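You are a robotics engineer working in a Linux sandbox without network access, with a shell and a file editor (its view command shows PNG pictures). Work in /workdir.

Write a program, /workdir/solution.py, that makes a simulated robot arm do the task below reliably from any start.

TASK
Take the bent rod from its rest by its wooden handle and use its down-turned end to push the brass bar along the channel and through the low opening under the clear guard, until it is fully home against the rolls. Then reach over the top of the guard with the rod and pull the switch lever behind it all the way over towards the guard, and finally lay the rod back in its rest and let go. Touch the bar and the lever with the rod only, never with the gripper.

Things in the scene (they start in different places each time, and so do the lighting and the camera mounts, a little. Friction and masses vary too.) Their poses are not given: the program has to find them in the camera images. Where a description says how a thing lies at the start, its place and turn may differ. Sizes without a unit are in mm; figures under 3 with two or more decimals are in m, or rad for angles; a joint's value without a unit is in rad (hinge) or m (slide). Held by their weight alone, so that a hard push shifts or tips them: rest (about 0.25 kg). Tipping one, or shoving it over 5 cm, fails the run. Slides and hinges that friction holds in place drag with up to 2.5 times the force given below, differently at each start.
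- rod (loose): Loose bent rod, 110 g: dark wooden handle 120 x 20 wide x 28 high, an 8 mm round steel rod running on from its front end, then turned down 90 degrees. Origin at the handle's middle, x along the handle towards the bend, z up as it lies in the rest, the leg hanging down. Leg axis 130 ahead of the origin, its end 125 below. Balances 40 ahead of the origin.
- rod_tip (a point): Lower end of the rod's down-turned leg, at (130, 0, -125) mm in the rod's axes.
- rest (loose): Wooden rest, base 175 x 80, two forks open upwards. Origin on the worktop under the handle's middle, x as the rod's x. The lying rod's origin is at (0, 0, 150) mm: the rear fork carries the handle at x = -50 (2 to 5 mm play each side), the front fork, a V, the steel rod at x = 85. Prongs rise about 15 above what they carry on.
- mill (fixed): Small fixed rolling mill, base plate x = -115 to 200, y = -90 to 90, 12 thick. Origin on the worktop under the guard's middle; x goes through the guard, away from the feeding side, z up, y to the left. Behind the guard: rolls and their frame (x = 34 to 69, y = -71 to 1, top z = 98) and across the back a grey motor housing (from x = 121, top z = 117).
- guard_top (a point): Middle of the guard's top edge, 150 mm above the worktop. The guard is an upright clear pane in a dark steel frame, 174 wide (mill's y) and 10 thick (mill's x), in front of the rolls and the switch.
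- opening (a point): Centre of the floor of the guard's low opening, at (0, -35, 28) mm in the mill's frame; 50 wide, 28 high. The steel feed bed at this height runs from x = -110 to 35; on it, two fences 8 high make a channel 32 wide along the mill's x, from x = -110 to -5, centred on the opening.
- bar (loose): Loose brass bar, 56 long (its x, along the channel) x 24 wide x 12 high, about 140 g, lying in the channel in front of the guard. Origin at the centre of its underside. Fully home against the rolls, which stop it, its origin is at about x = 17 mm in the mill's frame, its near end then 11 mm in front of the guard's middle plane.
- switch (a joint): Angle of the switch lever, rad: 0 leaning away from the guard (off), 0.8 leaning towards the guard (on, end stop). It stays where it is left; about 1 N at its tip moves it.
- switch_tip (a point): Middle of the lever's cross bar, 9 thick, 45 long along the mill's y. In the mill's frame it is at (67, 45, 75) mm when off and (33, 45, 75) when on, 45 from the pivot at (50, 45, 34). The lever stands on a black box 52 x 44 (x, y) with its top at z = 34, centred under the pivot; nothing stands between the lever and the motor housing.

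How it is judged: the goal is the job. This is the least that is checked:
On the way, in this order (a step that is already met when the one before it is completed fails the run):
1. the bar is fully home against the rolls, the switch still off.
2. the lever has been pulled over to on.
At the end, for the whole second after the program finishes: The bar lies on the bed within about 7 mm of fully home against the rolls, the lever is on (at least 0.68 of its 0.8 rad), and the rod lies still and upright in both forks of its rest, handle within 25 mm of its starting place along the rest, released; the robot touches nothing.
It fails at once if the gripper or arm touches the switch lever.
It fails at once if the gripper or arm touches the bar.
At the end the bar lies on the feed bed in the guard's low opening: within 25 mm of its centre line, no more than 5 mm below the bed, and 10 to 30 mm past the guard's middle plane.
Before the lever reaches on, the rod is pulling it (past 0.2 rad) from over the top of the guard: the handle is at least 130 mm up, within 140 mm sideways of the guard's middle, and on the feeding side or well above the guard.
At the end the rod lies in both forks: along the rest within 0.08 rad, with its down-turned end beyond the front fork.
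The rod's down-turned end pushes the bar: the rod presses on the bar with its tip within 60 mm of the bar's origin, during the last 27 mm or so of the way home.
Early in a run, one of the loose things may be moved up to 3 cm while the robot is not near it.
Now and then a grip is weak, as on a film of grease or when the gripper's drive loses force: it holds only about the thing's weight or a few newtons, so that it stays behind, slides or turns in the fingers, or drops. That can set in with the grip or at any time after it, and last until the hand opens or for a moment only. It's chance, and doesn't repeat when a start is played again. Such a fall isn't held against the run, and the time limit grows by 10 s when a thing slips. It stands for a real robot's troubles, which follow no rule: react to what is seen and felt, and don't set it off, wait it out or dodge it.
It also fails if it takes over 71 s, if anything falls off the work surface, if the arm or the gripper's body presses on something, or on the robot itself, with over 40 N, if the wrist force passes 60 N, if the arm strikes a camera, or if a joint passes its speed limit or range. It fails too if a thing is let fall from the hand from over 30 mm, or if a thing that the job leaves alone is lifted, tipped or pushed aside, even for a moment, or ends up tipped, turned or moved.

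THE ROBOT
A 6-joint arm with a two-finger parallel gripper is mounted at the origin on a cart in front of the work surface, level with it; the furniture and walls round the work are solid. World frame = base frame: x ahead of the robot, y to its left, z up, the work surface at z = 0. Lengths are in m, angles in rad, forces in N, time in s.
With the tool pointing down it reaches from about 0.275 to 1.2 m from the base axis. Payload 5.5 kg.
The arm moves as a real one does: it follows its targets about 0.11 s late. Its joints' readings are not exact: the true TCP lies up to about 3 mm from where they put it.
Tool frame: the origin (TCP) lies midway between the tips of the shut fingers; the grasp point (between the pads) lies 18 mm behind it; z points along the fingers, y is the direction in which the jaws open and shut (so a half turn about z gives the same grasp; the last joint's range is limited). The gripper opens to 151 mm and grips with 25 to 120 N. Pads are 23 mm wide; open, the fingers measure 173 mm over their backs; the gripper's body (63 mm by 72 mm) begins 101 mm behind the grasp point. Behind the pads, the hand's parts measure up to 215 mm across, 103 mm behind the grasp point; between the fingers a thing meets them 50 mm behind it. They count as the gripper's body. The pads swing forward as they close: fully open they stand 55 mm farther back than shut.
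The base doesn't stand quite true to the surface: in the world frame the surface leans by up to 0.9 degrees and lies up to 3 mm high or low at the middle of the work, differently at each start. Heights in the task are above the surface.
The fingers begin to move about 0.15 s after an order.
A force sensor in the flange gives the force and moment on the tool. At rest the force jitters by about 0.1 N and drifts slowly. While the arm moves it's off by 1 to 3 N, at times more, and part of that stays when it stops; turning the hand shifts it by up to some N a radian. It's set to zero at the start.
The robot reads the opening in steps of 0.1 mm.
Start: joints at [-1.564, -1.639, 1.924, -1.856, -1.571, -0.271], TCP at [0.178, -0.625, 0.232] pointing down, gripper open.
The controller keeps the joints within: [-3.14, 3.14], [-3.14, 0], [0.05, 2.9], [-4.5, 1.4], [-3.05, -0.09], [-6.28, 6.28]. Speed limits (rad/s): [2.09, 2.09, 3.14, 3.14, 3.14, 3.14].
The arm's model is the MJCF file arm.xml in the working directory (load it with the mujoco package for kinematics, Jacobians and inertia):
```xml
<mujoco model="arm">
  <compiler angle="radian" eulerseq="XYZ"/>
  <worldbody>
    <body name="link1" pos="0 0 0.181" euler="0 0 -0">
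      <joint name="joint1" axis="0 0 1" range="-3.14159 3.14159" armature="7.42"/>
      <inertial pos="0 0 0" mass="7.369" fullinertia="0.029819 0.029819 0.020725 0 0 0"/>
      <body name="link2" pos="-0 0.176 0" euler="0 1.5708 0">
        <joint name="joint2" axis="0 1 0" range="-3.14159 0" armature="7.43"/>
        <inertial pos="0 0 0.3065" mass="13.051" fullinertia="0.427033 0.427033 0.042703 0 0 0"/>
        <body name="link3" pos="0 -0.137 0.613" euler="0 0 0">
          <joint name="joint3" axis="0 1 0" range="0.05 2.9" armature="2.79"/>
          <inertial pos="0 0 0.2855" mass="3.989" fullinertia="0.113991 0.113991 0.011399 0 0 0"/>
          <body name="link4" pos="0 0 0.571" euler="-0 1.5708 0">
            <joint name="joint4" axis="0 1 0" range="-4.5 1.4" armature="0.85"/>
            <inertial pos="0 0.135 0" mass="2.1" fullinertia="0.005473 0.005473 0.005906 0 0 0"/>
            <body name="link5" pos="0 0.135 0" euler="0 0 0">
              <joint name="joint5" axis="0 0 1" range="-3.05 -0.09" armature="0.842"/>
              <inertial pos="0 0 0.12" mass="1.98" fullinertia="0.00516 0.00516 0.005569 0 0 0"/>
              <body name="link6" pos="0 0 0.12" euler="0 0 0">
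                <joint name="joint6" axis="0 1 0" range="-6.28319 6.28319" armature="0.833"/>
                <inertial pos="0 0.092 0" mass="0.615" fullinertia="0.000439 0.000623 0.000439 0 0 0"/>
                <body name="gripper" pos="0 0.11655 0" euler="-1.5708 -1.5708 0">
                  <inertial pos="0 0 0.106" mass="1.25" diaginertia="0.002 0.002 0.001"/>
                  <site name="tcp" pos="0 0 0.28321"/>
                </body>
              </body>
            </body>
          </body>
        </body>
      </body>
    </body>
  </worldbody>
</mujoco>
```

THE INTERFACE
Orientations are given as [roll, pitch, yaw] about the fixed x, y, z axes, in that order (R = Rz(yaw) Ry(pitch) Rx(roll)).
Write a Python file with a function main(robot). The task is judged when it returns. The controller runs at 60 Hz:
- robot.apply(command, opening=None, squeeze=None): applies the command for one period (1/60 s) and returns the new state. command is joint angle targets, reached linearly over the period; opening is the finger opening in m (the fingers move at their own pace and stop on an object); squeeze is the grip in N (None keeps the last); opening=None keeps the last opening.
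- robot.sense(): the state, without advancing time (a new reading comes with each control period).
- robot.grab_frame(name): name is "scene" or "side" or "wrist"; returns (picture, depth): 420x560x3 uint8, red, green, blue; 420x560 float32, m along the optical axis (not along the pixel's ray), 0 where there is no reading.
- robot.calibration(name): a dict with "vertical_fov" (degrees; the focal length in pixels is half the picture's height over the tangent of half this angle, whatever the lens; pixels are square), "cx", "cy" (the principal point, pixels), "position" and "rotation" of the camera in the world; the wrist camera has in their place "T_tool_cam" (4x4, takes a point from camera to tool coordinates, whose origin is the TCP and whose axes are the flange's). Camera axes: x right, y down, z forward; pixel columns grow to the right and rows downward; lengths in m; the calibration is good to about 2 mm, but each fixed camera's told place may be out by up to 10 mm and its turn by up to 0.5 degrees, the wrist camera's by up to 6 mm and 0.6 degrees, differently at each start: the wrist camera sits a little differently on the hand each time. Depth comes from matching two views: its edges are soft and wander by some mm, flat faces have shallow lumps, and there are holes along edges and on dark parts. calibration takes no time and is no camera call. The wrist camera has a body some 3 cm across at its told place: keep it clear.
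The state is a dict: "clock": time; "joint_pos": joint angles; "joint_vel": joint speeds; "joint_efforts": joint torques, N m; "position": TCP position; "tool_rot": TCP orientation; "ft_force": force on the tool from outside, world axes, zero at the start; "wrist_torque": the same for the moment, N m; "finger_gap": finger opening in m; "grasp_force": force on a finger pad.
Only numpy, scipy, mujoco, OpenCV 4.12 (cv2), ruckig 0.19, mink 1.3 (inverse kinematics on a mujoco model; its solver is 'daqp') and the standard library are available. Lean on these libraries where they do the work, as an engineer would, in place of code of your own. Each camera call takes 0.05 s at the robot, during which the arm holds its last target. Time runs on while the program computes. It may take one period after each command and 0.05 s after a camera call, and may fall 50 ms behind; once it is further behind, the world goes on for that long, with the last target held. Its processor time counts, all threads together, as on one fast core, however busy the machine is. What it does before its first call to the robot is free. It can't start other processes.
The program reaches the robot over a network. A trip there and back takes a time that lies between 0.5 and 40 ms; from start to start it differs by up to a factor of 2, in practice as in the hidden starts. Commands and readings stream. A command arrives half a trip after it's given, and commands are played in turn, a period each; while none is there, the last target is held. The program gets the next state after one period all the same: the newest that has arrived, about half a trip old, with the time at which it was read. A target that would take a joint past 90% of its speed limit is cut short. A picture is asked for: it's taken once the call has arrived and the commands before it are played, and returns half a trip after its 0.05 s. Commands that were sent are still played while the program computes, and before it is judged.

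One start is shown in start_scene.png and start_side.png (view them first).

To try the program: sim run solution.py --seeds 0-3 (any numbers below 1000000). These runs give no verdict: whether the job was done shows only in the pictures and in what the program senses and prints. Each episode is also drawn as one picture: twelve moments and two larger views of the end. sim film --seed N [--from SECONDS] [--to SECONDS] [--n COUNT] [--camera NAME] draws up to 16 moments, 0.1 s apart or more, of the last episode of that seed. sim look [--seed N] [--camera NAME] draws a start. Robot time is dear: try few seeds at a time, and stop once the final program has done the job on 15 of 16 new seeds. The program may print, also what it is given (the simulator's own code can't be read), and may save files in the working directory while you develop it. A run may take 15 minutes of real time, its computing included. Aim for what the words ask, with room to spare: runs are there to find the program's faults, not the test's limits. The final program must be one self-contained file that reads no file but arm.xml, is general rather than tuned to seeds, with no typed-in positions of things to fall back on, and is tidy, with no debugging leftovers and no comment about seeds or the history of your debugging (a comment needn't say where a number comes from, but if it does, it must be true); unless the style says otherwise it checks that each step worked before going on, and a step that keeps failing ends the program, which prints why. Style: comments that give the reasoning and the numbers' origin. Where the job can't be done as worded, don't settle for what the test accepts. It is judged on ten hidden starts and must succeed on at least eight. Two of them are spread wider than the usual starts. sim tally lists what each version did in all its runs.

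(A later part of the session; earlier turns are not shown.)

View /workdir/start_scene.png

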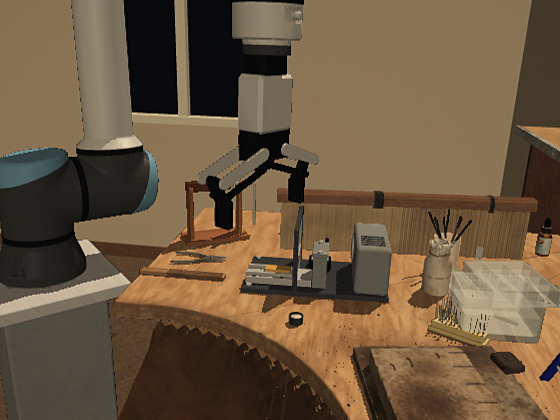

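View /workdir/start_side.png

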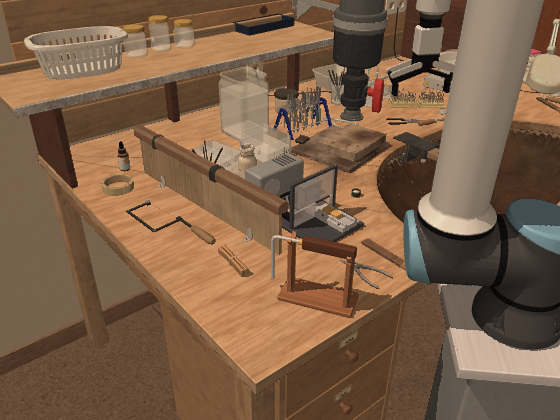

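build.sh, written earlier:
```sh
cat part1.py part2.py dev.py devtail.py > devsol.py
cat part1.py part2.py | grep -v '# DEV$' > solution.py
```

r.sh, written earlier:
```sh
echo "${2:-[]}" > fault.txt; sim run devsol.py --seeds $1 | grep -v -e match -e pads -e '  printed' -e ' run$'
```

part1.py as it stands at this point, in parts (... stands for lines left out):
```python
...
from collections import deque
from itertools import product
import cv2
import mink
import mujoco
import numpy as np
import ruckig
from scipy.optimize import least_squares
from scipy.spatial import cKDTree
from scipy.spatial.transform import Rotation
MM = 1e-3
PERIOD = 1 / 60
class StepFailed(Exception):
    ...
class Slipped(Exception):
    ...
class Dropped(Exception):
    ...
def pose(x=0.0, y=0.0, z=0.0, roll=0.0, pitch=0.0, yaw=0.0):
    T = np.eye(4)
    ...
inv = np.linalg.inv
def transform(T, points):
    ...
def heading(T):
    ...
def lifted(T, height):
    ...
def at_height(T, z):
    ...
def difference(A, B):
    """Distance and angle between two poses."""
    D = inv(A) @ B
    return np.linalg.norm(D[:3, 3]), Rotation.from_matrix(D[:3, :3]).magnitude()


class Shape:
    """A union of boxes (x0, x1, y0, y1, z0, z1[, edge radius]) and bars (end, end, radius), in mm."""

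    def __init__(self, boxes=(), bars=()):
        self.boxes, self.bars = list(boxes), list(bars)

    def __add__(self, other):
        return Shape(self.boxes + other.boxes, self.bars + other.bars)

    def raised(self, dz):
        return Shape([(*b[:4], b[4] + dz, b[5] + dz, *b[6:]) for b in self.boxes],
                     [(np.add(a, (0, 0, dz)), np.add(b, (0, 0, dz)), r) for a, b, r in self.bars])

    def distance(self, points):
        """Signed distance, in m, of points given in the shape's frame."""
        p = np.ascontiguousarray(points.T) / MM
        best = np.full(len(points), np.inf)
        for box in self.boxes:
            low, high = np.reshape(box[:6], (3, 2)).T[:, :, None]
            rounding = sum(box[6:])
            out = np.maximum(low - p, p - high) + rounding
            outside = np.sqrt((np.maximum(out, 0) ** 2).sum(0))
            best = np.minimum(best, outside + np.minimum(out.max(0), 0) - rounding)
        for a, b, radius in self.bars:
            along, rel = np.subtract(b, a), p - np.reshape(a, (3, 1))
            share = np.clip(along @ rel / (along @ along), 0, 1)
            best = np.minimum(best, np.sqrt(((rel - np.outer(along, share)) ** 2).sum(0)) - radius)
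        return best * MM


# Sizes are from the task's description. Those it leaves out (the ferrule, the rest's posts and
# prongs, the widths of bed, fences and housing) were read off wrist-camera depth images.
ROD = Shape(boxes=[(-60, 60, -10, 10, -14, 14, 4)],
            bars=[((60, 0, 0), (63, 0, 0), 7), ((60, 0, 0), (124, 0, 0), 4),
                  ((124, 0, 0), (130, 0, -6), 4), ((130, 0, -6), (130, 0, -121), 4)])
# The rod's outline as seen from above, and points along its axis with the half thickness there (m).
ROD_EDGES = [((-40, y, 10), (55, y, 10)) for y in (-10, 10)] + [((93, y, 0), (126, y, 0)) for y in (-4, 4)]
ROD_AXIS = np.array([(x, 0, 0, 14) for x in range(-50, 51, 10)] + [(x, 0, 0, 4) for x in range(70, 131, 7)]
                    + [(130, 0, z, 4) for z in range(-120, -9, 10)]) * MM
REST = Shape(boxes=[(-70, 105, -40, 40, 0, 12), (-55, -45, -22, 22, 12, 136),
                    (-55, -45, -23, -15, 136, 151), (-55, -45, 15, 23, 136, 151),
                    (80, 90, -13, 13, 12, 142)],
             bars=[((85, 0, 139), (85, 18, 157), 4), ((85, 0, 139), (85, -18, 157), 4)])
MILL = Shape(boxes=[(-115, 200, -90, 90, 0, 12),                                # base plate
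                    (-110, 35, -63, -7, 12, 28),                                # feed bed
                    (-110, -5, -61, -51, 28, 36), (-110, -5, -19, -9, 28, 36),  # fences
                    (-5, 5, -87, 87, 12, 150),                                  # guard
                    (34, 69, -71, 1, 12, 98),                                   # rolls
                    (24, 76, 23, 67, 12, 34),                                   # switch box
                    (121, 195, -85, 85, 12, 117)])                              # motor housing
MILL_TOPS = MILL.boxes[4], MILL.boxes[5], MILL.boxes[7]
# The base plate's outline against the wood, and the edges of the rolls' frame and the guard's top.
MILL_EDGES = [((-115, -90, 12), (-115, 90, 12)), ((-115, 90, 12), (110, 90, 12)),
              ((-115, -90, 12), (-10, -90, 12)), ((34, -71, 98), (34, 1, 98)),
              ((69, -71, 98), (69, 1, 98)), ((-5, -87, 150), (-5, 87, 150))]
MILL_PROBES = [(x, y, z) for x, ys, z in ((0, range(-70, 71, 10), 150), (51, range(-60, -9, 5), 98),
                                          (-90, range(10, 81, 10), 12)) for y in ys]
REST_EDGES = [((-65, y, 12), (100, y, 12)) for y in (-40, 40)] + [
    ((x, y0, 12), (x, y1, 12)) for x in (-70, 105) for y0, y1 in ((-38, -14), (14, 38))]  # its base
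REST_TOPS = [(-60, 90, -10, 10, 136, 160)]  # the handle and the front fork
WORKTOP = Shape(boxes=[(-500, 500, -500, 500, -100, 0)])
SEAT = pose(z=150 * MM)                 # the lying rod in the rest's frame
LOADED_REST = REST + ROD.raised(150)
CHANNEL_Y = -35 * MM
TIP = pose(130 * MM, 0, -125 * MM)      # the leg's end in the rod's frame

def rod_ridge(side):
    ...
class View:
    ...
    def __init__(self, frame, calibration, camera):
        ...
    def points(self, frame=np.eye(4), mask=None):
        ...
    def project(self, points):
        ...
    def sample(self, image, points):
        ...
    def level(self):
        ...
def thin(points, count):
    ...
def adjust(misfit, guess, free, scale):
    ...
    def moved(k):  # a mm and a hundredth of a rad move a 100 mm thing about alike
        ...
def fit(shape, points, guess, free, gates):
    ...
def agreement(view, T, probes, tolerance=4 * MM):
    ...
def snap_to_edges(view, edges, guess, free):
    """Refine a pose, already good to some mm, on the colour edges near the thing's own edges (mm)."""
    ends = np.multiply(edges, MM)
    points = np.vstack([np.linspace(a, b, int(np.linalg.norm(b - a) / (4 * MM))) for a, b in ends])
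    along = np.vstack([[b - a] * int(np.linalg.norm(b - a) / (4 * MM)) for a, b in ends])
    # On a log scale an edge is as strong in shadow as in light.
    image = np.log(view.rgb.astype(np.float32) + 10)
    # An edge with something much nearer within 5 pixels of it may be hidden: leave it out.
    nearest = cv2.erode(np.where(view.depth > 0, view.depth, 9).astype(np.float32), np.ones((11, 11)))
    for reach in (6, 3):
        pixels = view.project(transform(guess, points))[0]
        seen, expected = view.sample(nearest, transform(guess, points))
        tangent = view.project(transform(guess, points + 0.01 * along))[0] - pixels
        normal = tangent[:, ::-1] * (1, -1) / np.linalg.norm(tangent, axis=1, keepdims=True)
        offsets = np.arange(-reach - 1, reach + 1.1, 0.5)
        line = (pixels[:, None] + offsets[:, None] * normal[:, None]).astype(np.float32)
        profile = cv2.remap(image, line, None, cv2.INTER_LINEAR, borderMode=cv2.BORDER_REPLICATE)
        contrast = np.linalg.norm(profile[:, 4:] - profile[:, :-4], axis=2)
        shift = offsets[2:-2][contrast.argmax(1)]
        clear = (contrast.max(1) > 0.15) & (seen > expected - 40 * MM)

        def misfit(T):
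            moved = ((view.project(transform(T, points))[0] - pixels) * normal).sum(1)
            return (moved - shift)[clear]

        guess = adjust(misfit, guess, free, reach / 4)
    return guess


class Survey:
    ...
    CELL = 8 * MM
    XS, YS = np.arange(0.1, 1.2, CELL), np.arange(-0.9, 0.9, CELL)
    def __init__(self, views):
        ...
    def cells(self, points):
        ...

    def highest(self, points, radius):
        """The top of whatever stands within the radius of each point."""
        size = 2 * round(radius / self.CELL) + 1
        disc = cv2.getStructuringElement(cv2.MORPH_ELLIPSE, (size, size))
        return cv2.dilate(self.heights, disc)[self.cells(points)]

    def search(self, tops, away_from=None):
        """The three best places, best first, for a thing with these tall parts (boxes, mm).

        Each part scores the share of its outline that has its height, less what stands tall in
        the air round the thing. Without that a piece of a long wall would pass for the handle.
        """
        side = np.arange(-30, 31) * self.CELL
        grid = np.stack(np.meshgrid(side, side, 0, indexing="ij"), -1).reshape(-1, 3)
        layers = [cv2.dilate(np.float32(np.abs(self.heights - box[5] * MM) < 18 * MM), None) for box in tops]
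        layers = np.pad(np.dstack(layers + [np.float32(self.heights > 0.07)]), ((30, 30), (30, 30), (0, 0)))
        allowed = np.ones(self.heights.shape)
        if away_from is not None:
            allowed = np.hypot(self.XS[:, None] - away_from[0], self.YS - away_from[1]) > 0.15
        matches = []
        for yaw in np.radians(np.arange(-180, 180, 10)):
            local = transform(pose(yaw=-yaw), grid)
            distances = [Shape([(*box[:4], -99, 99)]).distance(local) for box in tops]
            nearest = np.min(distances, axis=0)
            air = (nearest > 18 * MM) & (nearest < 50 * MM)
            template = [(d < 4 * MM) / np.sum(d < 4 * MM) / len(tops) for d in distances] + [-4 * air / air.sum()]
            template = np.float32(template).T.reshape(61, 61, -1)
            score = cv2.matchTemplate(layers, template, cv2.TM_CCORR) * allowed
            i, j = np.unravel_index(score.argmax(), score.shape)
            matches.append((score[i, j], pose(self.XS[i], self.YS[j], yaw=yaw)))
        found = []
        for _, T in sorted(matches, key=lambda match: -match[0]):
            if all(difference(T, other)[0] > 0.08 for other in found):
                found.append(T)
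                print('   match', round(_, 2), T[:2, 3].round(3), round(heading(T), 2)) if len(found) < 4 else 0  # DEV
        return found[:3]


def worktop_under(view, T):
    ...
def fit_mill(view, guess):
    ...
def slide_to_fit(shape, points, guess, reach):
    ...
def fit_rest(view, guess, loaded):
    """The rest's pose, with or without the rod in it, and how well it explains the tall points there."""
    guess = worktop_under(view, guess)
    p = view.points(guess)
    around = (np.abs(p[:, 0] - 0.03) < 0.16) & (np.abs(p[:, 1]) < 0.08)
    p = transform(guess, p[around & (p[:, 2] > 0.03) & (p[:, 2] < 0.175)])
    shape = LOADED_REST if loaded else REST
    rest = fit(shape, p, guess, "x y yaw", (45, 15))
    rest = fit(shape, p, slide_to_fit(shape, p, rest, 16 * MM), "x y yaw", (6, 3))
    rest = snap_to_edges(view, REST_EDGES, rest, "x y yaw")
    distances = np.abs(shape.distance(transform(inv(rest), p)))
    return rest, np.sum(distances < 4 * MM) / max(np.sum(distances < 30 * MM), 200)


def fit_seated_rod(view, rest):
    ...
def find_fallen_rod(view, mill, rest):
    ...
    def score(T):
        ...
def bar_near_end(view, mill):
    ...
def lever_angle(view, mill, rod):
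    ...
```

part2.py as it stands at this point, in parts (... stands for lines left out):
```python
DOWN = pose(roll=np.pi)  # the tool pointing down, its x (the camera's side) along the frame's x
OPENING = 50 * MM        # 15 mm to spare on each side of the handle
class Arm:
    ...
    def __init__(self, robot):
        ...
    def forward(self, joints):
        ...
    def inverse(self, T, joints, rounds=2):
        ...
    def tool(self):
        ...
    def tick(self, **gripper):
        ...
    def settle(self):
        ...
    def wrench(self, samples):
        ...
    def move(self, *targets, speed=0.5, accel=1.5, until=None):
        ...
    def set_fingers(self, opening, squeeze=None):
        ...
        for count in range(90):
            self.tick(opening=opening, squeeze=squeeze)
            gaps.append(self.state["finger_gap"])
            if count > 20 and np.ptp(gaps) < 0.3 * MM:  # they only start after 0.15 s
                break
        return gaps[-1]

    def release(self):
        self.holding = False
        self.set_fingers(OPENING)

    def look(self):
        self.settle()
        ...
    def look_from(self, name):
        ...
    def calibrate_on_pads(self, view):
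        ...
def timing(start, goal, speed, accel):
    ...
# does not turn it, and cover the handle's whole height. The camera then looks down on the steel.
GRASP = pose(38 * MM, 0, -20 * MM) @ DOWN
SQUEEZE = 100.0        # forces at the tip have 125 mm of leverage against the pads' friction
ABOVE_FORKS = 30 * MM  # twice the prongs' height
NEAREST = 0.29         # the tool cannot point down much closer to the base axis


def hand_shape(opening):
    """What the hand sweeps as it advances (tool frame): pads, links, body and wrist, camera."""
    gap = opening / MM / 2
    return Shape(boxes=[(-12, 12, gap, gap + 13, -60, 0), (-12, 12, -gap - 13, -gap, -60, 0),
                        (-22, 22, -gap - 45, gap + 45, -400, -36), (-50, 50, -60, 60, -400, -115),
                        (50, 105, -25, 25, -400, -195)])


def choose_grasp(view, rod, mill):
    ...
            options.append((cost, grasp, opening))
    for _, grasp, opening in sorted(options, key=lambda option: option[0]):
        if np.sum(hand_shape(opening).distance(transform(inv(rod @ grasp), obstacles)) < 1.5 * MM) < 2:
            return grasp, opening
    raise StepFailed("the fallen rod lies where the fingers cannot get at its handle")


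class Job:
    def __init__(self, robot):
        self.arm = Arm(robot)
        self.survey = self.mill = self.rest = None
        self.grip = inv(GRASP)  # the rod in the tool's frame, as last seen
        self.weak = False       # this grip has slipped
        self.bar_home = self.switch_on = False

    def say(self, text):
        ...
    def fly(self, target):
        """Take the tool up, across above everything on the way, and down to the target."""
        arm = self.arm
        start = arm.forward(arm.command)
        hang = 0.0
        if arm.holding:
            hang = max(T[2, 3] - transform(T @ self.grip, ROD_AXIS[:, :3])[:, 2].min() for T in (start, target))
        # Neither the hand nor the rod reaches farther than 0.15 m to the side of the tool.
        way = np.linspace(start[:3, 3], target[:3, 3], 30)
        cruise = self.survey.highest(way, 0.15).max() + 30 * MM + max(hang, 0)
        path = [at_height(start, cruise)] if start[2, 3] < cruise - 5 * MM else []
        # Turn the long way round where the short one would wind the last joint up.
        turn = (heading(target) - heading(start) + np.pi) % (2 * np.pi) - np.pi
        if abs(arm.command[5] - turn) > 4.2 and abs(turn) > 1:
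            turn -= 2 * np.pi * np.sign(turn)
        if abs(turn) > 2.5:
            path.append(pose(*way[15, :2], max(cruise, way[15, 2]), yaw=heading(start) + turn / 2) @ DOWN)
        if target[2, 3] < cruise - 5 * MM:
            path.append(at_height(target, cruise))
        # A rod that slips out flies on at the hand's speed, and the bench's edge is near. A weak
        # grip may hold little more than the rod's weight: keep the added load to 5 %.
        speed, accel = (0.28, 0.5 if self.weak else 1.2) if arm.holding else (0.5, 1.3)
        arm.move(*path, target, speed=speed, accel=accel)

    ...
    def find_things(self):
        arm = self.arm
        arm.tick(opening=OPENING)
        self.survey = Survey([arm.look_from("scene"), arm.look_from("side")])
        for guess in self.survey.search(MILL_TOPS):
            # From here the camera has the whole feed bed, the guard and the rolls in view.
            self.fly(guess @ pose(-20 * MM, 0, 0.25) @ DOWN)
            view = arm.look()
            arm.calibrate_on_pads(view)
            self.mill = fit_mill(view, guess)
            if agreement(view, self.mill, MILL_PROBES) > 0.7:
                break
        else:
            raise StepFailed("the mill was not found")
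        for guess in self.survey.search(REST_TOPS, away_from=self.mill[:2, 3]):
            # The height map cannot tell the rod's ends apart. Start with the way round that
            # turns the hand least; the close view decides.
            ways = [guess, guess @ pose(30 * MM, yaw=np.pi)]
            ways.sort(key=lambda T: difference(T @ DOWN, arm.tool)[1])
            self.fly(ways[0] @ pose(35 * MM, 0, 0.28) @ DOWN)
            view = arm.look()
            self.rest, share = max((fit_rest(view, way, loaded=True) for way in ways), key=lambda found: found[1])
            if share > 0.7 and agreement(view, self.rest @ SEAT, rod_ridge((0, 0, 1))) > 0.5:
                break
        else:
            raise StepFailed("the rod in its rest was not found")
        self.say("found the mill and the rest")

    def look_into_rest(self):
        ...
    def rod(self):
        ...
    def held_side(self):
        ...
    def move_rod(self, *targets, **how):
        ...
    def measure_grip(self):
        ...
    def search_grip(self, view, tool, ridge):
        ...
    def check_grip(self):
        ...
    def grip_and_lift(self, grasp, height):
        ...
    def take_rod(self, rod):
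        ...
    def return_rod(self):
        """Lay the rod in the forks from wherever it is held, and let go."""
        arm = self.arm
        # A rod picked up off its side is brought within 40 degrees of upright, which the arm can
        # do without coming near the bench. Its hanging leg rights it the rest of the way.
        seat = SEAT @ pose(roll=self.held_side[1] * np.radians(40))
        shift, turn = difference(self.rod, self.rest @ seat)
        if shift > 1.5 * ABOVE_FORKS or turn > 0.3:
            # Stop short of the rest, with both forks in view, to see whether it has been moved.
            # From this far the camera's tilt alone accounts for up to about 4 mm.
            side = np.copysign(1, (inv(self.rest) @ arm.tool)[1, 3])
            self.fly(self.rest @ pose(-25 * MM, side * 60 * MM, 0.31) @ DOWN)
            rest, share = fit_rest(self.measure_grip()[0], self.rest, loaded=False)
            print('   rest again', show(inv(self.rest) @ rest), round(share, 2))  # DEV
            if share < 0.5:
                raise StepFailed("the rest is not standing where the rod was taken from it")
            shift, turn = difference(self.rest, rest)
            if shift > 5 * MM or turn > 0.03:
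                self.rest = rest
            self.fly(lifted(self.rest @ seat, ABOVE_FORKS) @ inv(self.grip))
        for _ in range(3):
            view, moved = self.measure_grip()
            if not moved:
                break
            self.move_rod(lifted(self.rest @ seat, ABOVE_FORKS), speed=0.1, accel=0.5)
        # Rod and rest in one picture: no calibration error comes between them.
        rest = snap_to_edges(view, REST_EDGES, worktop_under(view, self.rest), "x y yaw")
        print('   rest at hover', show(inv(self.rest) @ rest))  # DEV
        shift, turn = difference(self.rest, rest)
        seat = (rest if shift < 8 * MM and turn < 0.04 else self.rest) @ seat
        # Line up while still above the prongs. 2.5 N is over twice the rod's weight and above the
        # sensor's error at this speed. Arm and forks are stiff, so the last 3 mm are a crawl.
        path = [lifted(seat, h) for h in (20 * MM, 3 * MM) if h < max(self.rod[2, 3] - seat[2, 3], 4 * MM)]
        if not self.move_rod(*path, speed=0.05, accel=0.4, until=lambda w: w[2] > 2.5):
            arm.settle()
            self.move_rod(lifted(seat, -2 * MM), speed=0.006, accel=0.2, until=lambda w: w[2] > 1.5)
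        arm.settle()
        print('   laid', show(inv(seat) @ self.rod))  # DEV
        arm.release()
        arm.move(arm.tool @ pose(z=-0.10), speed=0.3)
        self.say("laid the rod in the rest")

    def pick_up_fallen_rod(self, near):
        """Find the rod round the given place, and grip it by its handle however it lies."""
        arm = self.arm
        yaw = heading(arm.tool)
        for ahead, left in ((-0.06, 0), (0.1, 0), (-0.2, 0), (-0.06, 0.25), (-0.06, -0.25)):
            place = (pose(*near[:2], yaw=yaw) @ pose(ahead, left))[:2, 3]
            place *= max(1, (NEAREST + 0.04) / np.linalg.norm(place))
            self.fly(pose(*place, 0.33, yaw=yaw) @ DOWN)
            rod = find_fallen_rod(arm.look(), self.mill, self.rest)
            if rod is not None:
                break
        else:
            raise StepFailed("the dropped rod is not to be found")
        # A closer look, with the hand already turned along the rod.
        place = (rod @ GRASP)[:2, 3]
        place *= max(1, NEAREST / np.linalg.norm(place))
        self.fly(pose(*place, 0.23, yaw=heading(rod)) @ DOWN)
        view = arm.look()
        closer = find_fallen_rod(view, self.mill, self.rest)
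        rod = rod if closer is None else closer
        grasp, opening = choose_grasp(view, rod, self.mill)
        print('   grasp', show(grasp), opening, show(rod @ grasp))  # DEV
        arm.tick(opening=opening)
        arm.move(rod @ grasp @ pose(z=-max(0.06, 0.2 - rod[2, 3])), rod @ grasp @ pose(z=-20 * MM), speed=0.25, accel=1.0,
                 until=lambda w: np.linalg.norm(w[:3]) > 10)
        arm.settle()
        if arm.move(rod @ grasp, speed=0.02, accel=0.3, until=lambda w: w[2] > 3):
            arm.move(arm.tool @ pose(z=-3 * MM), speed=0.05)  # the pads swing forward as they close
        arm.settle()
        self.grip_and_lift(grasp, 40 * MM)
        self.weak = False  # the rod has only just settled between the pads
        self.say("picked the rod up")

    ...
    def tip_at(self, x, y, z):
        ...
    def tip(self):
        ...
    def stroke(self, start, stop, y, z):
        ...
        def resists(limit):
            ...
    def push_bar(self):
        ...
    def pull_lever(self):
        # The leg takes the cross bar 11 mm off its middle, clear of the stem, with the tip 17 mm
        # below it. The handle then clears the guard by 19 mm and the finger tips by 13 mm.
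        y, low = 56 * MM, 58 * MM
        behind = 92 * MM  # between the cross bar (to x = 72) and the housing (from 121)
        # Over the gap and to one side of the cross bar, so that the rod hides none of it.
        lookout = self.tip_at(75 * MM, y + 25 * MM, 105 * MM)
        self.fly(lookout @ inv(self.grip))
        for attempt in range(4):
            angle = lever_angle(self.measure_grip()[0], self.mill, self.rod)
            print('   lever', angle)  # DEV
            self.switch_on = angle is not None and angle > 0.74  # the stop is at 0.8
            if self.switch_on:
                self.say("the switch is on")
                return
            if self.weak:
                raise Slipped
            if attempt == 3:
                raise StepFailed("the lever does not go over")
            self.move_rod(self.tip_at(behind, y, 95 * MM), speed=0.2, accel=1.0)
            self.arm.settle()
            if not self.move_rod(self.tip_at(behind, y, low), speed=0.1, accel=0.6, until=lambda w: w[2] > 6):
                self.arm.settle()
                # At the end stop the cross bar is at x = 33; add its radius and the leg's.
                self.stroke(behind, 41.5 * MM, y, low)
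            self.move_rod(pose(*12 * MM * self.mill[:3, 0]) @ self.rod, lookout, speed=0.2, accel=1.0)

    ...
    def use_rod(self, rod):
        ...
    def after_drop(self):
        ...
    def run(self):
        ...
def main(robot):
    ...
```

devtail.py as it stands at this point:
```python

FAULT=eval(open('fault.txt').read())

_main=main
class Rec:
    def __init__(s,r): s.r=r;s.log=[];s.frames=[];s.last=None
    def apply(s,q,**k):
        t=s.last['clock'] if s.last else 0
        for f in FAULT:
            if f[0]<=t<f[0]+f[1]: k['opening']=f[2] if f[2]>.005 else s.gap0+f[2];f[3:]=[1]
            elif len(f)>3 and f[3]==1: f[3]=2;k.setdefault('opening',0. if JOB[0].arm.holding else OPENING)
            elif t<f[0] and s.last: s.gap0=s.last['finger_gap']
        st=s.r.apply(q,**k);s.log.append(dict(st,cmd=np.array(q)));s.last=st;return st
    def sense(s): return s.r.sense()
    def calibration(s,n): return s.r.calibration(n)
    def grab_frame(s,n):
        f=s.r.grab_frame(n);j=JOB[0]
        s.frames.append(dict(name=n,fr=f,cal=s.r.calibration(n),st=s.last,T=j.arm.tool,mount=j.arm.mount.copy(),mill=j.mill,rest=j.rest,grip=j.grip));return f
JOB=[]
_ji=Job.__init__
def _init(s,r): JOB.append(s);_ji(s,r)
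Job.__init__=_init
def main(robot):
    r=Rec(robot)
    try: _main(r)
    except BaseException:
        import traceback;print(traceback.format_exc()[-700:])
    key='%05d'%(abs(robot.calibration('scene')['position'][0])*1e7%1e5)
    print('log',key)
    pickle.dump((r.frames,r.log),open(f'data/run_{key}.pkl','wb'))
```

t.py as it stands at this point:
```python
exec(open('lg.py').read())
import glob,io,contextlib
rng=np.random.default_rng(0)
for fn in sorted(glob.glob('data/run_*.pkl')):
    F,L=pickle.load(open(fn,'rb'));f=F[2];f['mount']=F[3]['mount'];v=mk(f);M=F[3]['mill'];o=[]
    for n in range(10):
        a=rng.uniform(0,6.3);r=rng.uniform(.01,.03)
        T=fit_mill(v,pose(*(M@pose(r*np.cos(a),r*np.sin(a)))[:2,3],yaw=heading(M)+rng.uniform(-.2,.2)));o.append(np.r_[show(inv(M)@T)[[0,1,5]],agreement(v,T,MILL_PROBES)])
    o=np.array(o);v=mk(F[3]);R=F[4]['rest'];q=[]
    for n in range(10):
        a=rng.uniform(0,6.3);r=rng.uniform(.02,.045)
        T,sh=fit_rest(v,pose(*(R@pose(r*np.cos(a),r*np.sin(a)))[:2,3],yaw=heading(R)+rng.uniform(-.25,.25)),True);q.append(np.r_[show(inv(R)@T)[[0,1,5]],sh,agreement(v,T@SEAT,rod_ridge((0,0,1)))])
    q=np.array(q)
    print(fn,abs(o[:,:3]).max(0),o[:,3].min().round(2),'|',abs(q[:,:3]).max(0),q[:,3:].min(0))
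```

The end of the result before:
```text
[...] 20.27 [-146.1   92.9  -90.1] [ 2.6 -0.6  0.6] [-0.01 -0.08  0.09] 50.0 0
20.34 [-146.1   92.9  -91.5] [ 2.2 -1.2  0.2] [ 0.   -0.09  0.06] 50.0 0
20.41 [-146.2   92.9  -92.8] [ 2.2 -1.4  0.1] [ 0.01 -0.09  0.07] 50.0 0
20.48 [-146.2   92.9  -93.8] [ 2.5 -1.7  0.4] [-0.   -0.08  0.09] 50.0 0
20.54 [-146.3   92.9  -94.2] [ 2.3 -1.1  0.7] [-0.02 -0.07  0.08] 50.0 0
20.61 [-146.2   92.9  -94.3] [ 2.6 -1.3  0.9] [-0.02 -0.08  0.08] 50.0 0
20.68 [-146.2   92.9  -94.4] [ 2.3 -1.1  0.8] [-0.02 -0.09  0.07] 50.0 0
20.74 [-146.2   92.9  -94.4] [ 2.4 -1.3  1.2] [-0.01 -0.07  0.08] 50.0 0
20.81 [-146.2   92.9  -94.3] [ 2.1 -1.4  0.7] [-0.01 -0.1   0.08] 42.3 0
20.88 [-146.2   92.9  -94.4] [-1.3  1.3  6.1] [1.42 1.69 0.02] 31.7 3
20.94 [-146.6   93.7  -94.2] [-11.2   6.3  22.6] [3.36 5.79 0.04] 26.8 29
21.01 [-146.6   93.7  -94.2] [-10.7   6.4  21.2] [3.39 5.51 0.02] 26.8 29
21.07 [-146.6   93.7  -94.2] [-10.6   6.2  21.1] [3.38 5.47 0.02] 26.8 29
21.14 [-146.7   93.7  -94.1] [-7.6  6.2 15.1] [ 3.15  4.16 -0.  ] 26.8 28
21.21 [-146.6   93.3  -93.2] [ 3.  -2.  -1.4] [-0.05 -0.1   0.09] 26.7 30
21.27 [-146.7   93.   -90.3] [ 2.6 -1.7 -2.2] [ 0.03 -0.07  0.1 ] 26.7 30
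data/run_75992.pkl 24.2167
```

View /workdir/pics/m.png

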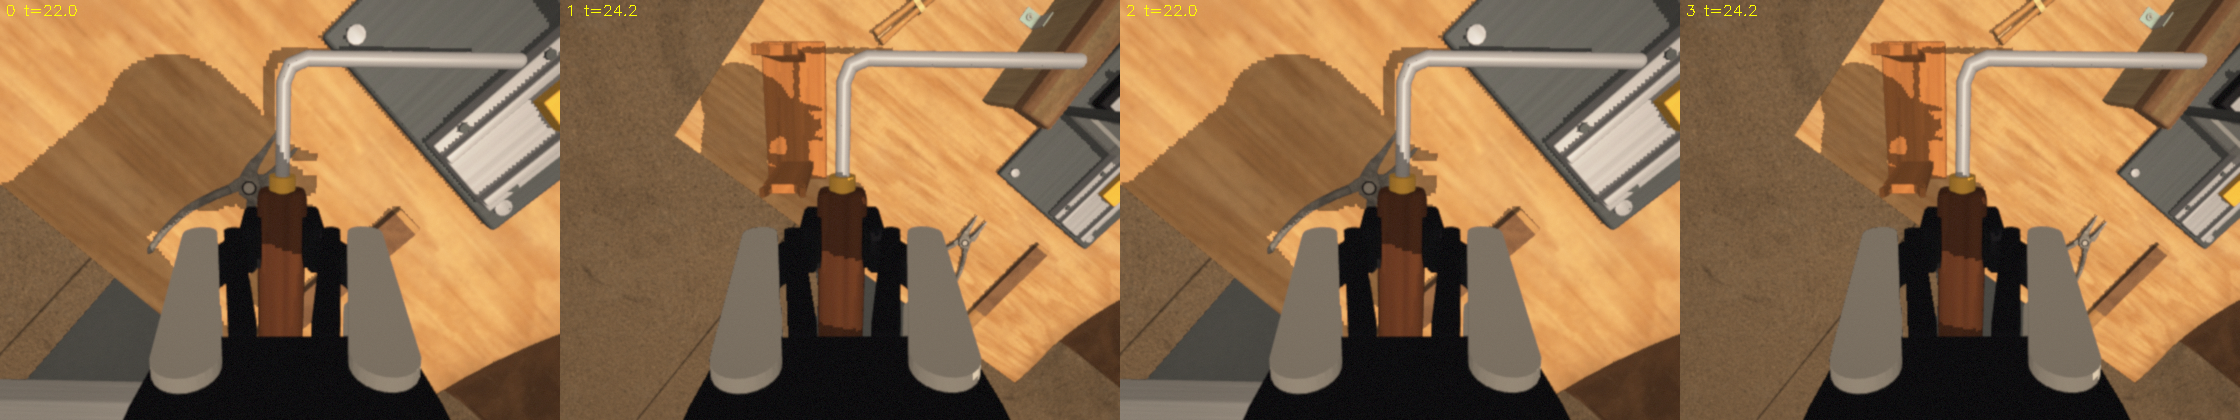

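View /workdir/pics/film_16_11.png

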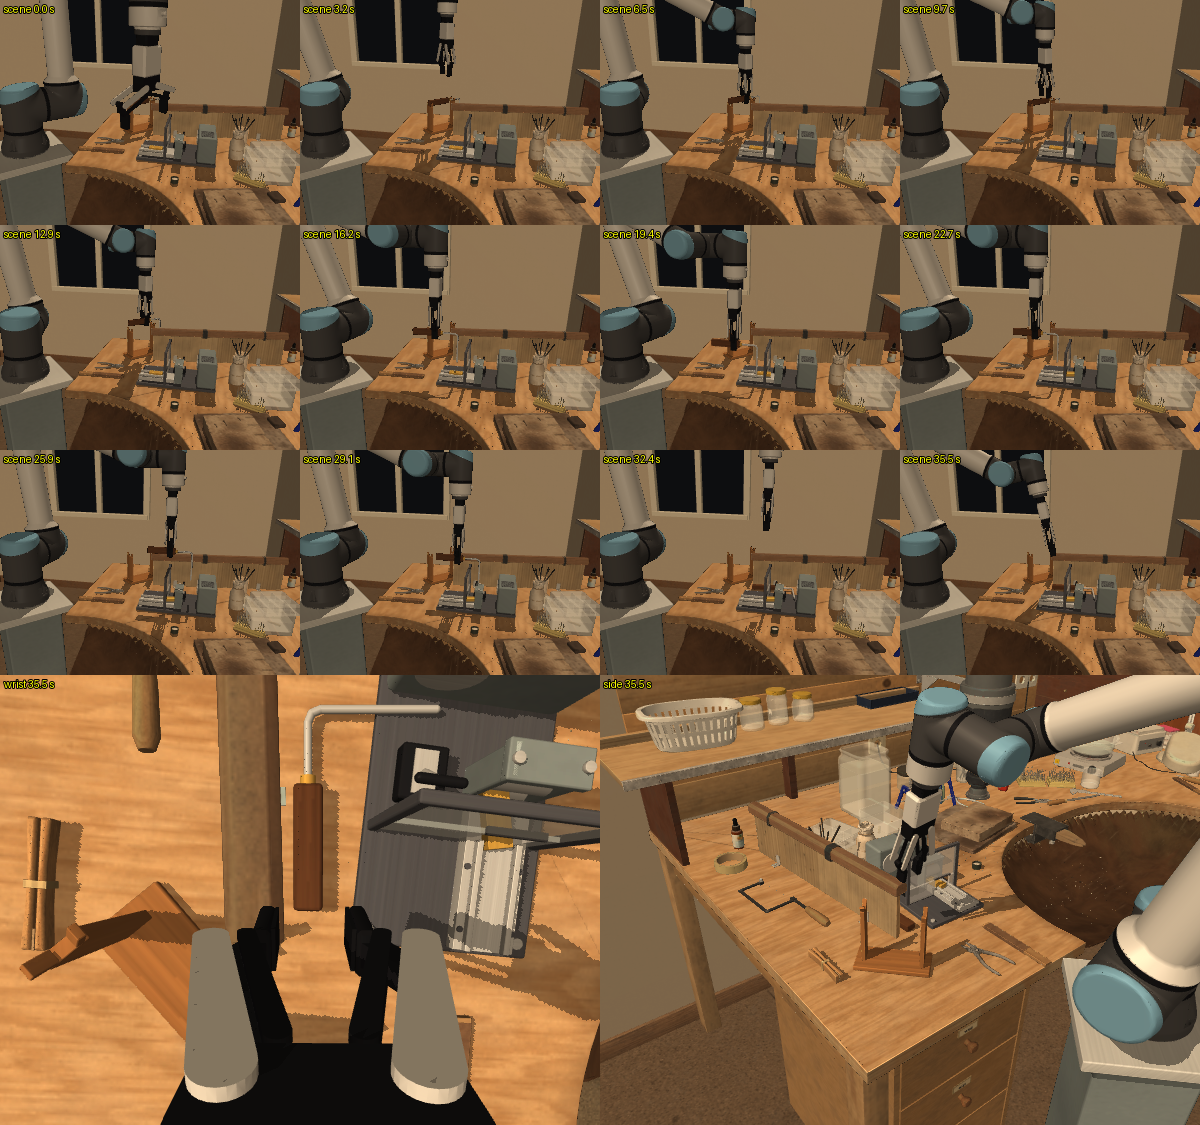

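```bash
cd /workdir; python - <<'E'
def rep(a,b):
    global s
    assert s.count(a)==1,(s.count(a),a)
    s=s.replace(a,b)
s=open('part1.py').read()
rep('''    p = transform(guess, p[around & (p[:, 2] > 0.03) & (p[:, 2] < 0.175)])
    shape = LOADED_REST if loaded else REST
    rest = fit(shape, p, guess, "x y yaw", (45, 15))
''','''    # The posts are seen almost edge-on and give few points: keep the base from swamping them.
    tall = transform(guess, thin(p[around & (p[:, 2] > 0.03) & (p[:, 2] < 0.175)], 1000))
    p = np.vstack([tall, transform(guess, thin(p[around & (np.abs(p[:, 2] - 12 * MM) < 2 * MM)], 500))])
    shape = LOADED_REST if loaded else REST
    rest = fit(shape, p, guess, "x y yaw", (45, 15))
''')
rep('''    distances = np.abs(shape.distance(transform(inv(rest), p)))
    return rest, np.sum(distances < 4 * MM) / max(np.sum(distances < 30 * MM), 200)''','''    distances = np.abs(shape.distance(transform(inv(rest), tall)))
    return rest, np.sum(distances < 4 * MM) / max(np.sum(distances < 30 * MM), 50)''')
rep("    for reach in (6, 3):","    for reach in (8, 3):")
rep("(-90, range(10, 81, 10), 12)","(95, range(-60, 61, 15), 12)")
rep('''    def search(self, tops''','''    def tall_things(self, but):
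        """Points on top of what stands over 0.1 m high, apart from the given (shape, pose) pairs."""
        i, j = np.nonzero(self.heights > 0.1)
        p = np.c_[self.XS[i], self.YS[j], self.heights[i, j]]
        for shape, T in but:
            p = p[shape.distance(transform(inv(T), p)) > 25 * MM]
        return p

    def search(self, tops''')
open('part1.py','w').write(s)

s=open('part2.py').read()
a=s.index("def hand_shape");b=s.index("class Job:")
s=s[:a]+'''# Points on the rest's forks, and on a lid 10 mm over wherever the bar and the lever can be.
FORKS = np.mgrid[-50:86:135, -22:23:11, 120:161:10].reshape(3, -1).T * MM
KEEP_OFF = np.vstack([lid.reshape(3, -1).T for lid in (np.mgrid[-110:-5:6, -47:-22:6, 50:51],
                                                       np.mgrid[20:81:6, 13:78:6, 94:95])]) * MM


def hand_has_room(tool, opening, obstacles):
    """Whether the hand can advance along its axis to this pose and close there.

    The boxes are what its pads, links, body and wrist, and camera sweep, from the task's sizes and
    the wrist camera's view of the fingers. A single point inside is put down to depth noise.
    """
    pads, links = opening / MM / 2 + 13, opening / MM / 2 + 42
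    hand = Shape(boxes=[(-12, 12, -pads, pads, -60, 0), (-22, 22, -links, links, -400, -36),
                        (-45, 45, -50, 50, -400, -115), (45, 105, -25, 25, -400, -195)])
    return np.sum(hand.distance(transform(inv(tool), obstacles)) < 1.5 * MM) < 2


def within_reach(tool):
    """Neither the fingers nor the wrist, 0.4 m behind them, may come too near the base."""
    return min(np.hypot(*T[:2, 3]) for T in (tool, tool @ pose(z=-0.4))) > NEAREST


def approach_to(tool):
    """The pose back along the tool's axis at which the fingers are above everything on the bench."""
    return tool @ pose(z=-max(0.06, (0.21 - tool[2, 3]) / -tool[2, 2]))


def choose_grasp(rod, obstacles, rest):
    """A grasp on a fallen rod's handle that also allows laying it in the rest.

    Returns the tool in the rod's frame and the opening.
    """
    options = []
    for roll, x, pitch, depth, opening in product((0, 90, -90), (38, 20, 0, -18), (0, 15, -15, 30, -30, 45, -45),
                                                  (20, 13, 7, 3), (OPENING, 38 * MM)):
        on_top = pose(x * MM, pitch=np.radians(pitch)) @ pose(z=-depth * MM) @ DOWN
        grasp = pose(roll=np.radians(roll)) @ on_top
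        tool = rod @ grasp
        tilt = np.degrees(np.arccos(np.clip(-tool[2, 2], -1, 1)))
        if tilt < 50:
            # Best is upright, square, deep, wide open and at the balance point.
            cost = tilt + abs(pitch) / 2 + abs(roll) / 9 + (38 - x) / 3 + 60 / depth + (OPENING - opening) / MM
            options.append((cost, grasp, opening, rest @ SEAT @ on_top))
    for _, grasp, opening, laying in sorted(options, key=lambda option: option[0]):
        tool = rod @ grasp
        if (all(within_reach(T) for T in (tool, approach_to(tool), laying))
                and hand_has_room(laying, OPENING, transform(rest, FORKS))
                and hand_has_room(tool, opening, obstacles)):
            return grasp, opening
    raise StepFailed("the fallen rod lies where the fingers cannot get at its handle")


'''+s[b:]
rep("self.survey = self.mill = self.rest = None","self.survey = self.mill = self.rest = self.scenery = None")
rep('''        self.say("found the mill and the rest")''','''        self.scenery = self.survey.tall_things(but=[(MILL, self.mill), (LOADED_REST, self.rest)])
        self.say("found the mill and the rest")''')
a=s.index("        # Neither the hand nor the rod reaches");b=s.index("        if target[2, 3] < cruise")
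s=s[:a]+'''        via = (start[:3, 3] + target[:3, 3]) / 2
        # The rod comes to the mill and leaves it by the open feeding side: dropped between the
        # mill and its neighbours it could not be picked up.
        local = transform(inv(self.mill), [start[:3, 3], target[:3, 3]]) if arm.holding else np.ones((2, 3))
        over_mill = (local[:, 0] > -0.1) & (np.abs(local[:, 1]) < 0.1)
        detour = over_mill.sum() == 1 and np.abs(local[:, 1]).max() > 0.1
        if detour:
            via = (self.mill @ pose(-0.13))[:3, 3]
        # Neither the hand nor the rod reaches farther than 0.15 m to the side of the tool.
        way = np.vstack([np.linspace(T[:3, 3], via, 15) for T in (start, target)])
        cruise = self.survey.highest(way, 0.15).max() + 30 * MM + max(hang, 0)
        path = [at_height(start, cruise)] if start[2, 3] < cruise - 5 * MM else []
        # Turn the long way round where the short one would wind the last joint up.
        turn = (heading(target) - heading(start) + np.pi) % (2 * np.pi) - np.pi
        if abs(arm.command[5] - turn) > 4.2 and abs(turn) > 1:
            turn -= 2 * np.pi * np.sign(turn)
        if detour or abs(turn) > 2.5:
            path.append(pose(*via[:2], cruise, yaw=heading(start) + turn / 2) @ DOWN)
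'''+s[b:]
rep('''        # A rod picked up off its side is brought within 40 degrees of upright, which the arm can
        # do without coming near the bench. Its hanging leg rights it the rest of the way.
        seat = SEAT @ pose(roll=self.held_side[1] * np.radians(40))
''','''        # A rod picked up off its side is brought as near upright as the hand has room for without
        # coming close to the bench. Its hanging leg rights it the rest of the way.
        for lean in np.radians((40, 50, 60, 70)):
            seat = SEAT @ pose(roll=self.held_side[1] * lean)
            if hand_has_room(self.rest @ seat @ inv(self.grip), OPENING, self.scenery):
                break
''')
rep('''            side = np.copysign(1, (inv(self.rest) @ arm.tool)[1, 3])
''','''            # A leg held sideways is kept out of the picture.
            side = -self.held_side[1] or np.copysign(1, (inv(self.rest) @ arm.tool)[1, 3])
''')
rep('''            if share < 0.5:
                raise StepFailed("the rest is not standing where the rod was taken from it")
''','''            if share < 0.3:
                raise StepFailed("the rest is no longer standing near where the rod was taken from it")
''')
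rep("if shift > 5 * MM or turn > 0.03:","if share > 0.7 and (shift > 5 * MM or turn > 0.03):")
a=s.index("            rod = find_fallen_rod(arm.look()");b=s.index("        self.grip_and_lift(grasp, 40")
s=s[:a]+'''            far = arm.look()
            rod = find_fallen_rod(far, self.mill, self.rest)
            if rod is not None:
                break
        else:
            raise StepFailed("the dropped rod is not to be found")
        # A closer look, with the hand already turned along the rod.
        place = (rod @ GRASP)[:2, 3]
        place *= max(1, NEAREST / np.linalg.norm(place))
        self.fly(pose(*place, 0.23, yaw=heading(rod)) @ DOWN)
        close = arm.look()
        sightings = [(far, rod, 0.09), (close, find_fallen_rod(close, self.mill, self.rest), 0.0)]
        if sightings[1][1] is None:
            sightings = [(far, rod, 0.0)]
        # The fingers hide part of each view, so both count (the far one only away from the
        # handle, where millimetres do not matter), as does what is known to stand around.
        obstacles = [self.scenery, transform(self.rest, FORKS), transform(self.mill, KEEP_OFF)]
        for view, rod, beyond in sightings:
            p = view.points(rod)
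            p = p[(ROD.distance(p) > 5 * MM) & (transform(rod, p)[:, 2] < 0.215)]
            away = np.linalg.norm(p, axis=1)
            obstacles += [transform(rod, thin(p[(away > low) & (away < high)], 2500))
                          for low, high in ((beyond, 0.09), (0.09, 0.3))]
        grasp, opening = choose_grasp(rod, np.vstack(obstacles), self.rest)
        print('   grasp', show(grasp), opening, show(rod @ grasp))  # DEV
        arm.tick(opening=opening)
        arm.move(approach_to(rod @ grasp), rod @ grasp @ pose(z=-15 * MM), speed=0.25, accel=1.0)
        arm.settle()
        # The camera's height on the hand is only known to 6 mm, so the last part is by touch.
        arm.move(rod @ grasp, speed=0.015, accel=0.3, until=lambda w: w[2] > 3)
        arm.close_yielding(opening)
'''+s[b:]
rep('''    def release(self):''','''    def close_yielding(self, opening):
        """Close slowly, and rise wherever the pads, which swing forward as they close, meet something."""
        zero = self.wrench(12)
        for order in np.arange(opening, 18 * MM, -0.5 * MM):
            if np.linalg.norm((self.wrench(2) - zero)[:3]) > 5:
                self.command = self.inverse(lifted(self.forward(self.command), 0.2 * MM), self.command)
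            self.tick(opening=order, squeeze=30.0)

    def release(self):''')
rep('''        y, low = 56 * MM, 58 * MM''','''        y, low = 34 * MM, 58 * MM''')
rep('''        # Over the gap and to one side of the cross bar, so that the rod hides none of it.
        lookout = self.tip_at(75 * MM, y + 25 * MM, 105 * MM)''','''        # To one side of the cross bar, so that the rod hides none of it, and higher than the rolls.
        lookout = self.tip_at(80 * MM, 10 * MM, 122 * MM)''')
rep("self.tip_at(behind, y, 95 * MM), speed=0.2","self.tip_at(behind, y, 100 * MM), speed=0.2")
rep('''            self.move_rod(pose(*12 * MM * self.mill[:3, 0]) @ self.rod, lookout, speed=0.2, accel=1.0)''','''            back = pose(*12 * MM * self.mill[:3, 0]) @ self.rod
            self.move_rod(back, lifted(back, 40 * MM), lookout, speed=0.25, accel=1.0)''')
open('part2.py','w').write(s)
s=open('devtail.py').read()
s=s.replace("    key='%05d'%(abs(robot.calibration('scene')['position'][0])*1e7%1e5)\n","").replace("    r=Rec(robot)\n","    r=Rec(robot)\n    key='%05d'%(abs(robot.calibration('scene')['position'][0])*1e7%1e5)\n")
open('devtail.py','w').write(s)
E
cat > t.py <<'E'
exec(open('lg.py').read())
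import glob,io,contextlib
rng=np.random.default_rng(0)
for fn in sorted(glob.glob('data/run_*.pkl')):
    F,L=pickle.load(open(fn,'rb'));f=F[2];f['mount']=F[3]['mount'];v=mk(f);M=F[3]['mill'];o=[]
    for n in range(5):
        a=rng.uniform(0,6.3);r=rng.uniform(.01,.03)
        T=fit_mill(v,pose(*(M@pose(r*np.cos(a),r*np.sin(a)))[:2,3],yaw=heading(M)+rng.uniform(-.2,.2)));o.append(np.r_[show(inv(M)@T)[[0,1,5]],agreement(v,T,MILL_PROBES)])
    o=np.array(o);print(fn,abs(o[:,:3]).max(0),o[:,3].min().round(2))
    R=F[5]['rest']
    for i,f in enumerate(F):
      if i<3: continue
      t=(inv(R)@f['T'])[:3,3];held=f['st']['finger_gap']<.03
      if i in (3,4) or (held and abs(t[2]-.31)<.01 and abs(t[1])<.08 and abs(t[0]+.025)<.01):
        v=mk(f);q=[]
        for n in range(12):
            a=rng.uniform(0,6.3);r=rng.uniform(.0,.04)
            T,sh=fit_rest(v,pose(*(R@pose(r*np.cos(a),r*np.sin(a)))[:2,3],yaw=heading(R)+rng.uniform(-.25,.25)),not held);q.append(np.r_[show(inv(R)@T)[[0,1,5]],sh])
        q=np.array(q);print('   ',i,held,np.median(q,0),np.ptp(q,axis=0),'' if i!=3 else fit_rest(v,R@pose(.03,yaw=np.pi),True)[1])
E
export OMP_NUM_THREADS=1 OPENBLAS_NUM_THREADS=1; python t.py
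```

```text
data/run_03027.pkl [0.5 0.  0.1] 0.91
    3 False [ 0.1 -0.6  0.1  1. ] [0.2 0.1 0.1 0. ] 0.6824440619621343
    4 False [ 0.  -0.2  0.2  1. ] [0.1 0.1 0.1 0. ] 
    18 True [ 0.5 -2.4  0.2  1. ] [0.4 0.  0.1 0. ] 
    26 True [ 0.3  -2.1  -0.05  1.  ] [0.3 0.1 0.1 0. ] 
    35 True [ 0.7 -2.3  0.2  1. ] [0.1 0.  0.1 0. ] 
data/run_274.6253.pkl [0.  0.  0.1] 0.83
    3 False [-0.2 -1.6  0.4  1. ] [0.1 0.1 0.1 0. ] 0.6820762368207623
    4 False [ 0.4 -2.   0.4  1. ] [0.1 0.1 0.1 0. ] 
data/run_69586.pkl [0.3 0.1 0. ] 0.86
    3 False [ 0.9  -1.6   0.65  1.  ] [0.1 0.1 0.1 0. ] 0.7096260938743039
    4 False [ 1.1 -1.4  0.6  1. ] [0.1 0.2 0.3 0. ] 
data/run_75992.pkl [0.1 0.  0. ] 0.91
    3 False [-0.2  0.3  0.1  1. ] [0.2 0.1 0.1 0. ] 0.685025817555938
    4 False [-0.1  0.   0.   1. ] [0.1 0.1 0.1 0. ] 
    13 True [-7.5   -1.4    0.     0.346] [0.1   0.1   0.1   0.015] 
data/run_81935.pkl [0.1 0.1 0. ] 0.91
    3 False [ 0.  -0.3  0.1  1. ] [0.1 0.1 0.  0. ] 0.6782477341389728
    4 False [0.1 0.1 0.  1. ] [0.3 0.  0.  0. ] 
    11 True [-0.8 -1.3 -0.1  1. ] [0.1 0.1 0.1 0. ] 
    27 True [-1.05 -1.9   0.5   1.  ] [0.1 0.1 0.  0. ] 
data/run_94140.pkl [0.1 0.1 0. ] 0.86
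    3 False [-0.3   -1.1    0.4    0.999] [0.2   0.1   0.1   0.001] 0.6823630136986302
    4 False [-0.2 -0.3  0.3  1. ] [0.2 0.  0.  0. ] 
    14 True [-1.3 -3.4  0.5  1. ] [0.3 0.1 0.1 0. ] 
    28 True [-1.    -4.6   -0.4    0.998] [0.4   0.1   0.2   0.002]
```

```bash
cd /workdir; python - <<'E'
s=open('part1.py').read()
a=s.index("REST_EDGES =");b=s.index("REST_TOPS =")
s=s[:a]+"REST_EDGES = [((-65, y, 12), (100, y, 12)) for y in (-40, 40)]  # the long sides of its base\n"+s[b:]
s=s.replace('REST_EDGES, rest, "x y yaw"','REST_EDGES, rest, "y yaw"')
open('part1.py','w').write(s)
s=open('part2.py').read()
s=s.replace('worktop_under(view, self.rest), "x y yaw"','worktop_under(view, self.rest), "y yaw"').replace("MILL_PROBES) > 0.7","MILL_PROBES) > 0.6")
open('part2.py','w').write(s)
E
export OMP_NUM_THREADS=1 OPENBLAS_NUM_THREADS=1; python t.py;  sh build.sh; sh r.sh 10 "[[12.9,.8,.004]]"; sh r.sh 11 "[[27.5,.35,.03]]"
```

```text
data/run_03027.pkl [0.5 0.  0.1] 0.91
    3 False [-0.2 -0.6  0.1  1. ] [0.1 0.1 0.1 0. ] 0.7058823529411765
    4 False [-0.2 -0.1  0.1  1. ] [0.5 0.1 0.1 0. ] 
    18 True [ 0.3 -2.4  0.2  1. ] [0.1 0.  0.1 0. ] 
    26 True [ 0.1 -2.1  0.   1. ] [0.1 0.1 0.1 0. ] 
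    35 True [ 0.2 -2.3  0.2  1. ] [0.1 0.  0.1 0. ] 
data/run_274.6253.pkl [0.  0.  0.1] 0.83
    3 False [ 0.7 -1.6  0.4  1. ] [0.7 0.  0.1 0. ] 0.6831844029244517
    4 False [ 0.2 -1.9  0.3  1. ] [0.2 0.1 0.1 0. ] 
data/run_69586.pkl [0.3 0.1 0. ] 0.86
    3 False [ 0.05 -1.6   0.7   1.  ] [0.4 0.1 0.1 0. ] 0.714968152866242
    4 False [ 0.   -1.45  0.6   1.  ] [0.  0.3 0.1 0. ] 
data/run_75992.pkl [0.1 0.  0. ] 0.91
    3 False [-0.7   0.3   0.05  1.  ] [0.4 0.1 0.1 0. ] 0.7072538860103627
    4 False [-0.85  0.    0.    1.  ] [0.1 0.  0.  0. ] 
    13 True [-0.4 -1.4  0.1  1. ] [0.  0.1 0.1 0. ] 
data/run_81935.pkl [0.1 0.1 0. ] 0.91
    3 False [-1.3 -0.4  0.1  1. ] [0.2 0.1 0.1 0. ] 0.6870748299319728
    4 False [-0.8  0.1  0.   1. ] [0.1 0.1 0.  0. ] 
    11 True [-1.  -1.3 -0.1  1. ] [0.1 0.1 0.1 0. ] 
    27 True [-1.  -1.8  0.5  1. ] [0.  0.1 0.  0. ] 
data/run_94140.pkl [0.1 0.1 0. ] 0.86
    3 False [-0.8   -1.1    0.4    0.999] [0.6   0.1   0.1   0.001] 0.6895368782161235
    4 False [-0.1 -0.3  0.3  1. ] [0.4 0.  0.  0. ] 
    14 True [ 0.  -3.4  0.4  1. ] [0.4 0.2 0.2 0. ] 
    28 True [ 0.85 -4.7  -0.3   1.  ] [0.2 0.  0.1 0. ] 
seed 10: ran (60.13 s, 1.65 s of it while the program computed)
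  peaks (forces smoothed over 0.04 s; joint_speed as a share of its limit): {'wrist_N': 6.48, 'joint_speed': 0.6}
      3.7 s  found the mill and the rest
       beside 0 1.0 [-50.613  -0.054   0.487  84.386   0.281   0.096]
       rest [545.3  72.2  -0.8   0.3   0.5  -7.2] 1.0 rod [ -0.6   0.1 150.3   0.    0.2   0.1]
      7.2 s  took the rod
       bar -0.067
     13.6 s  the rod is out of the fingers
       fallen [ 308.8 -179.5   18.9  -88.5    1.3    3.1] 0.88 1.0
       fallen [ 308.9 -180.    18.8  -88.5    1.4    3. ] 1.0 1.0
       fallen [ 308.1 -180.1   19.2  -88.6    1.5    2.8] 0.81 1.0
       fallen [ 308.5 -180.3   19.2  -88.5    1.5    2.4] 1.0 1.0
       grasp [ 20.   7.  -0. -90.   0.   0.] 0.05 [ 327.9 -179.    11.7 -178.6    1.5    2.8]
     23.0 s  picked the rod up
       rest again [-0.4  0.  -0.1 -0.  -0.   0.2] 1.0
       rest at hover [ 0.   0.4  0.1 -0.   0.5  0.6]
       laid [-0.2 -4.5  5.4  0.   0.   0. ]
     29.9 s  laid the rod in the rest
       beside 0 0.97 [-47.717  -0.006   0.585  87.279  -0.908  -0.071]
       rest [545.2  70.5  -0.8   0.3   0.5  -5.7] 1.0 rod [  2.3  -0.3 150.3  -0.    0.3  -0.4]
     33.7 s  took the rod
       bar -0.0505
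       stroke end [-13.781 -34.938  31.657]
       bar -0.0115
     42.5 s  the bar is home
       lever 0.035258501576187706
       stroke end [38.707 33.997 58.263]
       lever 0.791750942382126
     51.3 s  the switch is on
       rest again [-0.8 -1.5 -0.3 -0.1  0.  -0. ] 1.0
       rest at hover [-0.   0.2  0.  -0.  -0.  -0.1]
       laid [-0.   0.   0.5  0.   0.  -0. ]
     58.2 s  laid the rod in the rest
       beside 0 1.0 [-50.378  -0.049   0.477  84.621  -0.103   0.059]
       rest [544.5  70.4  -0.8   0.2   0.5  -5.6] 1.0 rod [ -0.4  -0.1 150.3   0.    0.2  -0. ]
     58.5 s  done: bar home, switch on, rod in its rest
    log 75992
seed 10 drawn, picture: /workdir/pics/film_17_10.png
seed 11: ran (34.71 s, 1.05 s of it while the program computed)
  peaks (forces smoothed over 0.04 s; joint_speed as a share of its limit): {'wrist_N': 42.01, 'joint_speed': 0.41}
      3.5 s  found the mill and the rest
       beside 0 1.0 [-49.686   3.632   0.591  85.254  -0.37    0.476]
       rest [526.8 -86.7  -6.8  -1.2  -0.2   0.1] 1.0 rod [  0.3   2.2 150.5  -0.    0.   -1.7]
      7.0 s  took the rod
       bar -0.07
       stroke end [-13.292 -34.983  31.592]
       bar -0.011
     16.6 s  the bar is home
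       lever 0.07900675610163516
       stroke end [38.927 33.996 58.218]
       lever 0.7910574696842406
     24.5 s  the switch is on
       rest again [-0.8 -1.2 -1.4 -0.   0.  -1.6] 1.0
       grip [ 35.9  -0.   13.3 180.   -0.6   0. ] 1.0 0.008784 109
       rest at hover [ 0.   0.8  0.   0.  -0.  -0.4]
       laid [-0.  -0.   0.7 -0.   0.   0. ]
     32.5 s  laid the rod in the rest
       beside 0 1.0 [-51.841   4.395   0.539  83.016  -1.819   0.353]
       rest [528.2 -88.2  -6.7  -1.2  -0.2   1.2] 1.0 rod [ -1.9   2.1 150.5  -0.    0.1  -2.6]
     33.1 s  done: bar home, switch on, rod in its rest
    log 61796
seed 11 drawn, picture: /workdir/pics/film_18_11.png
```

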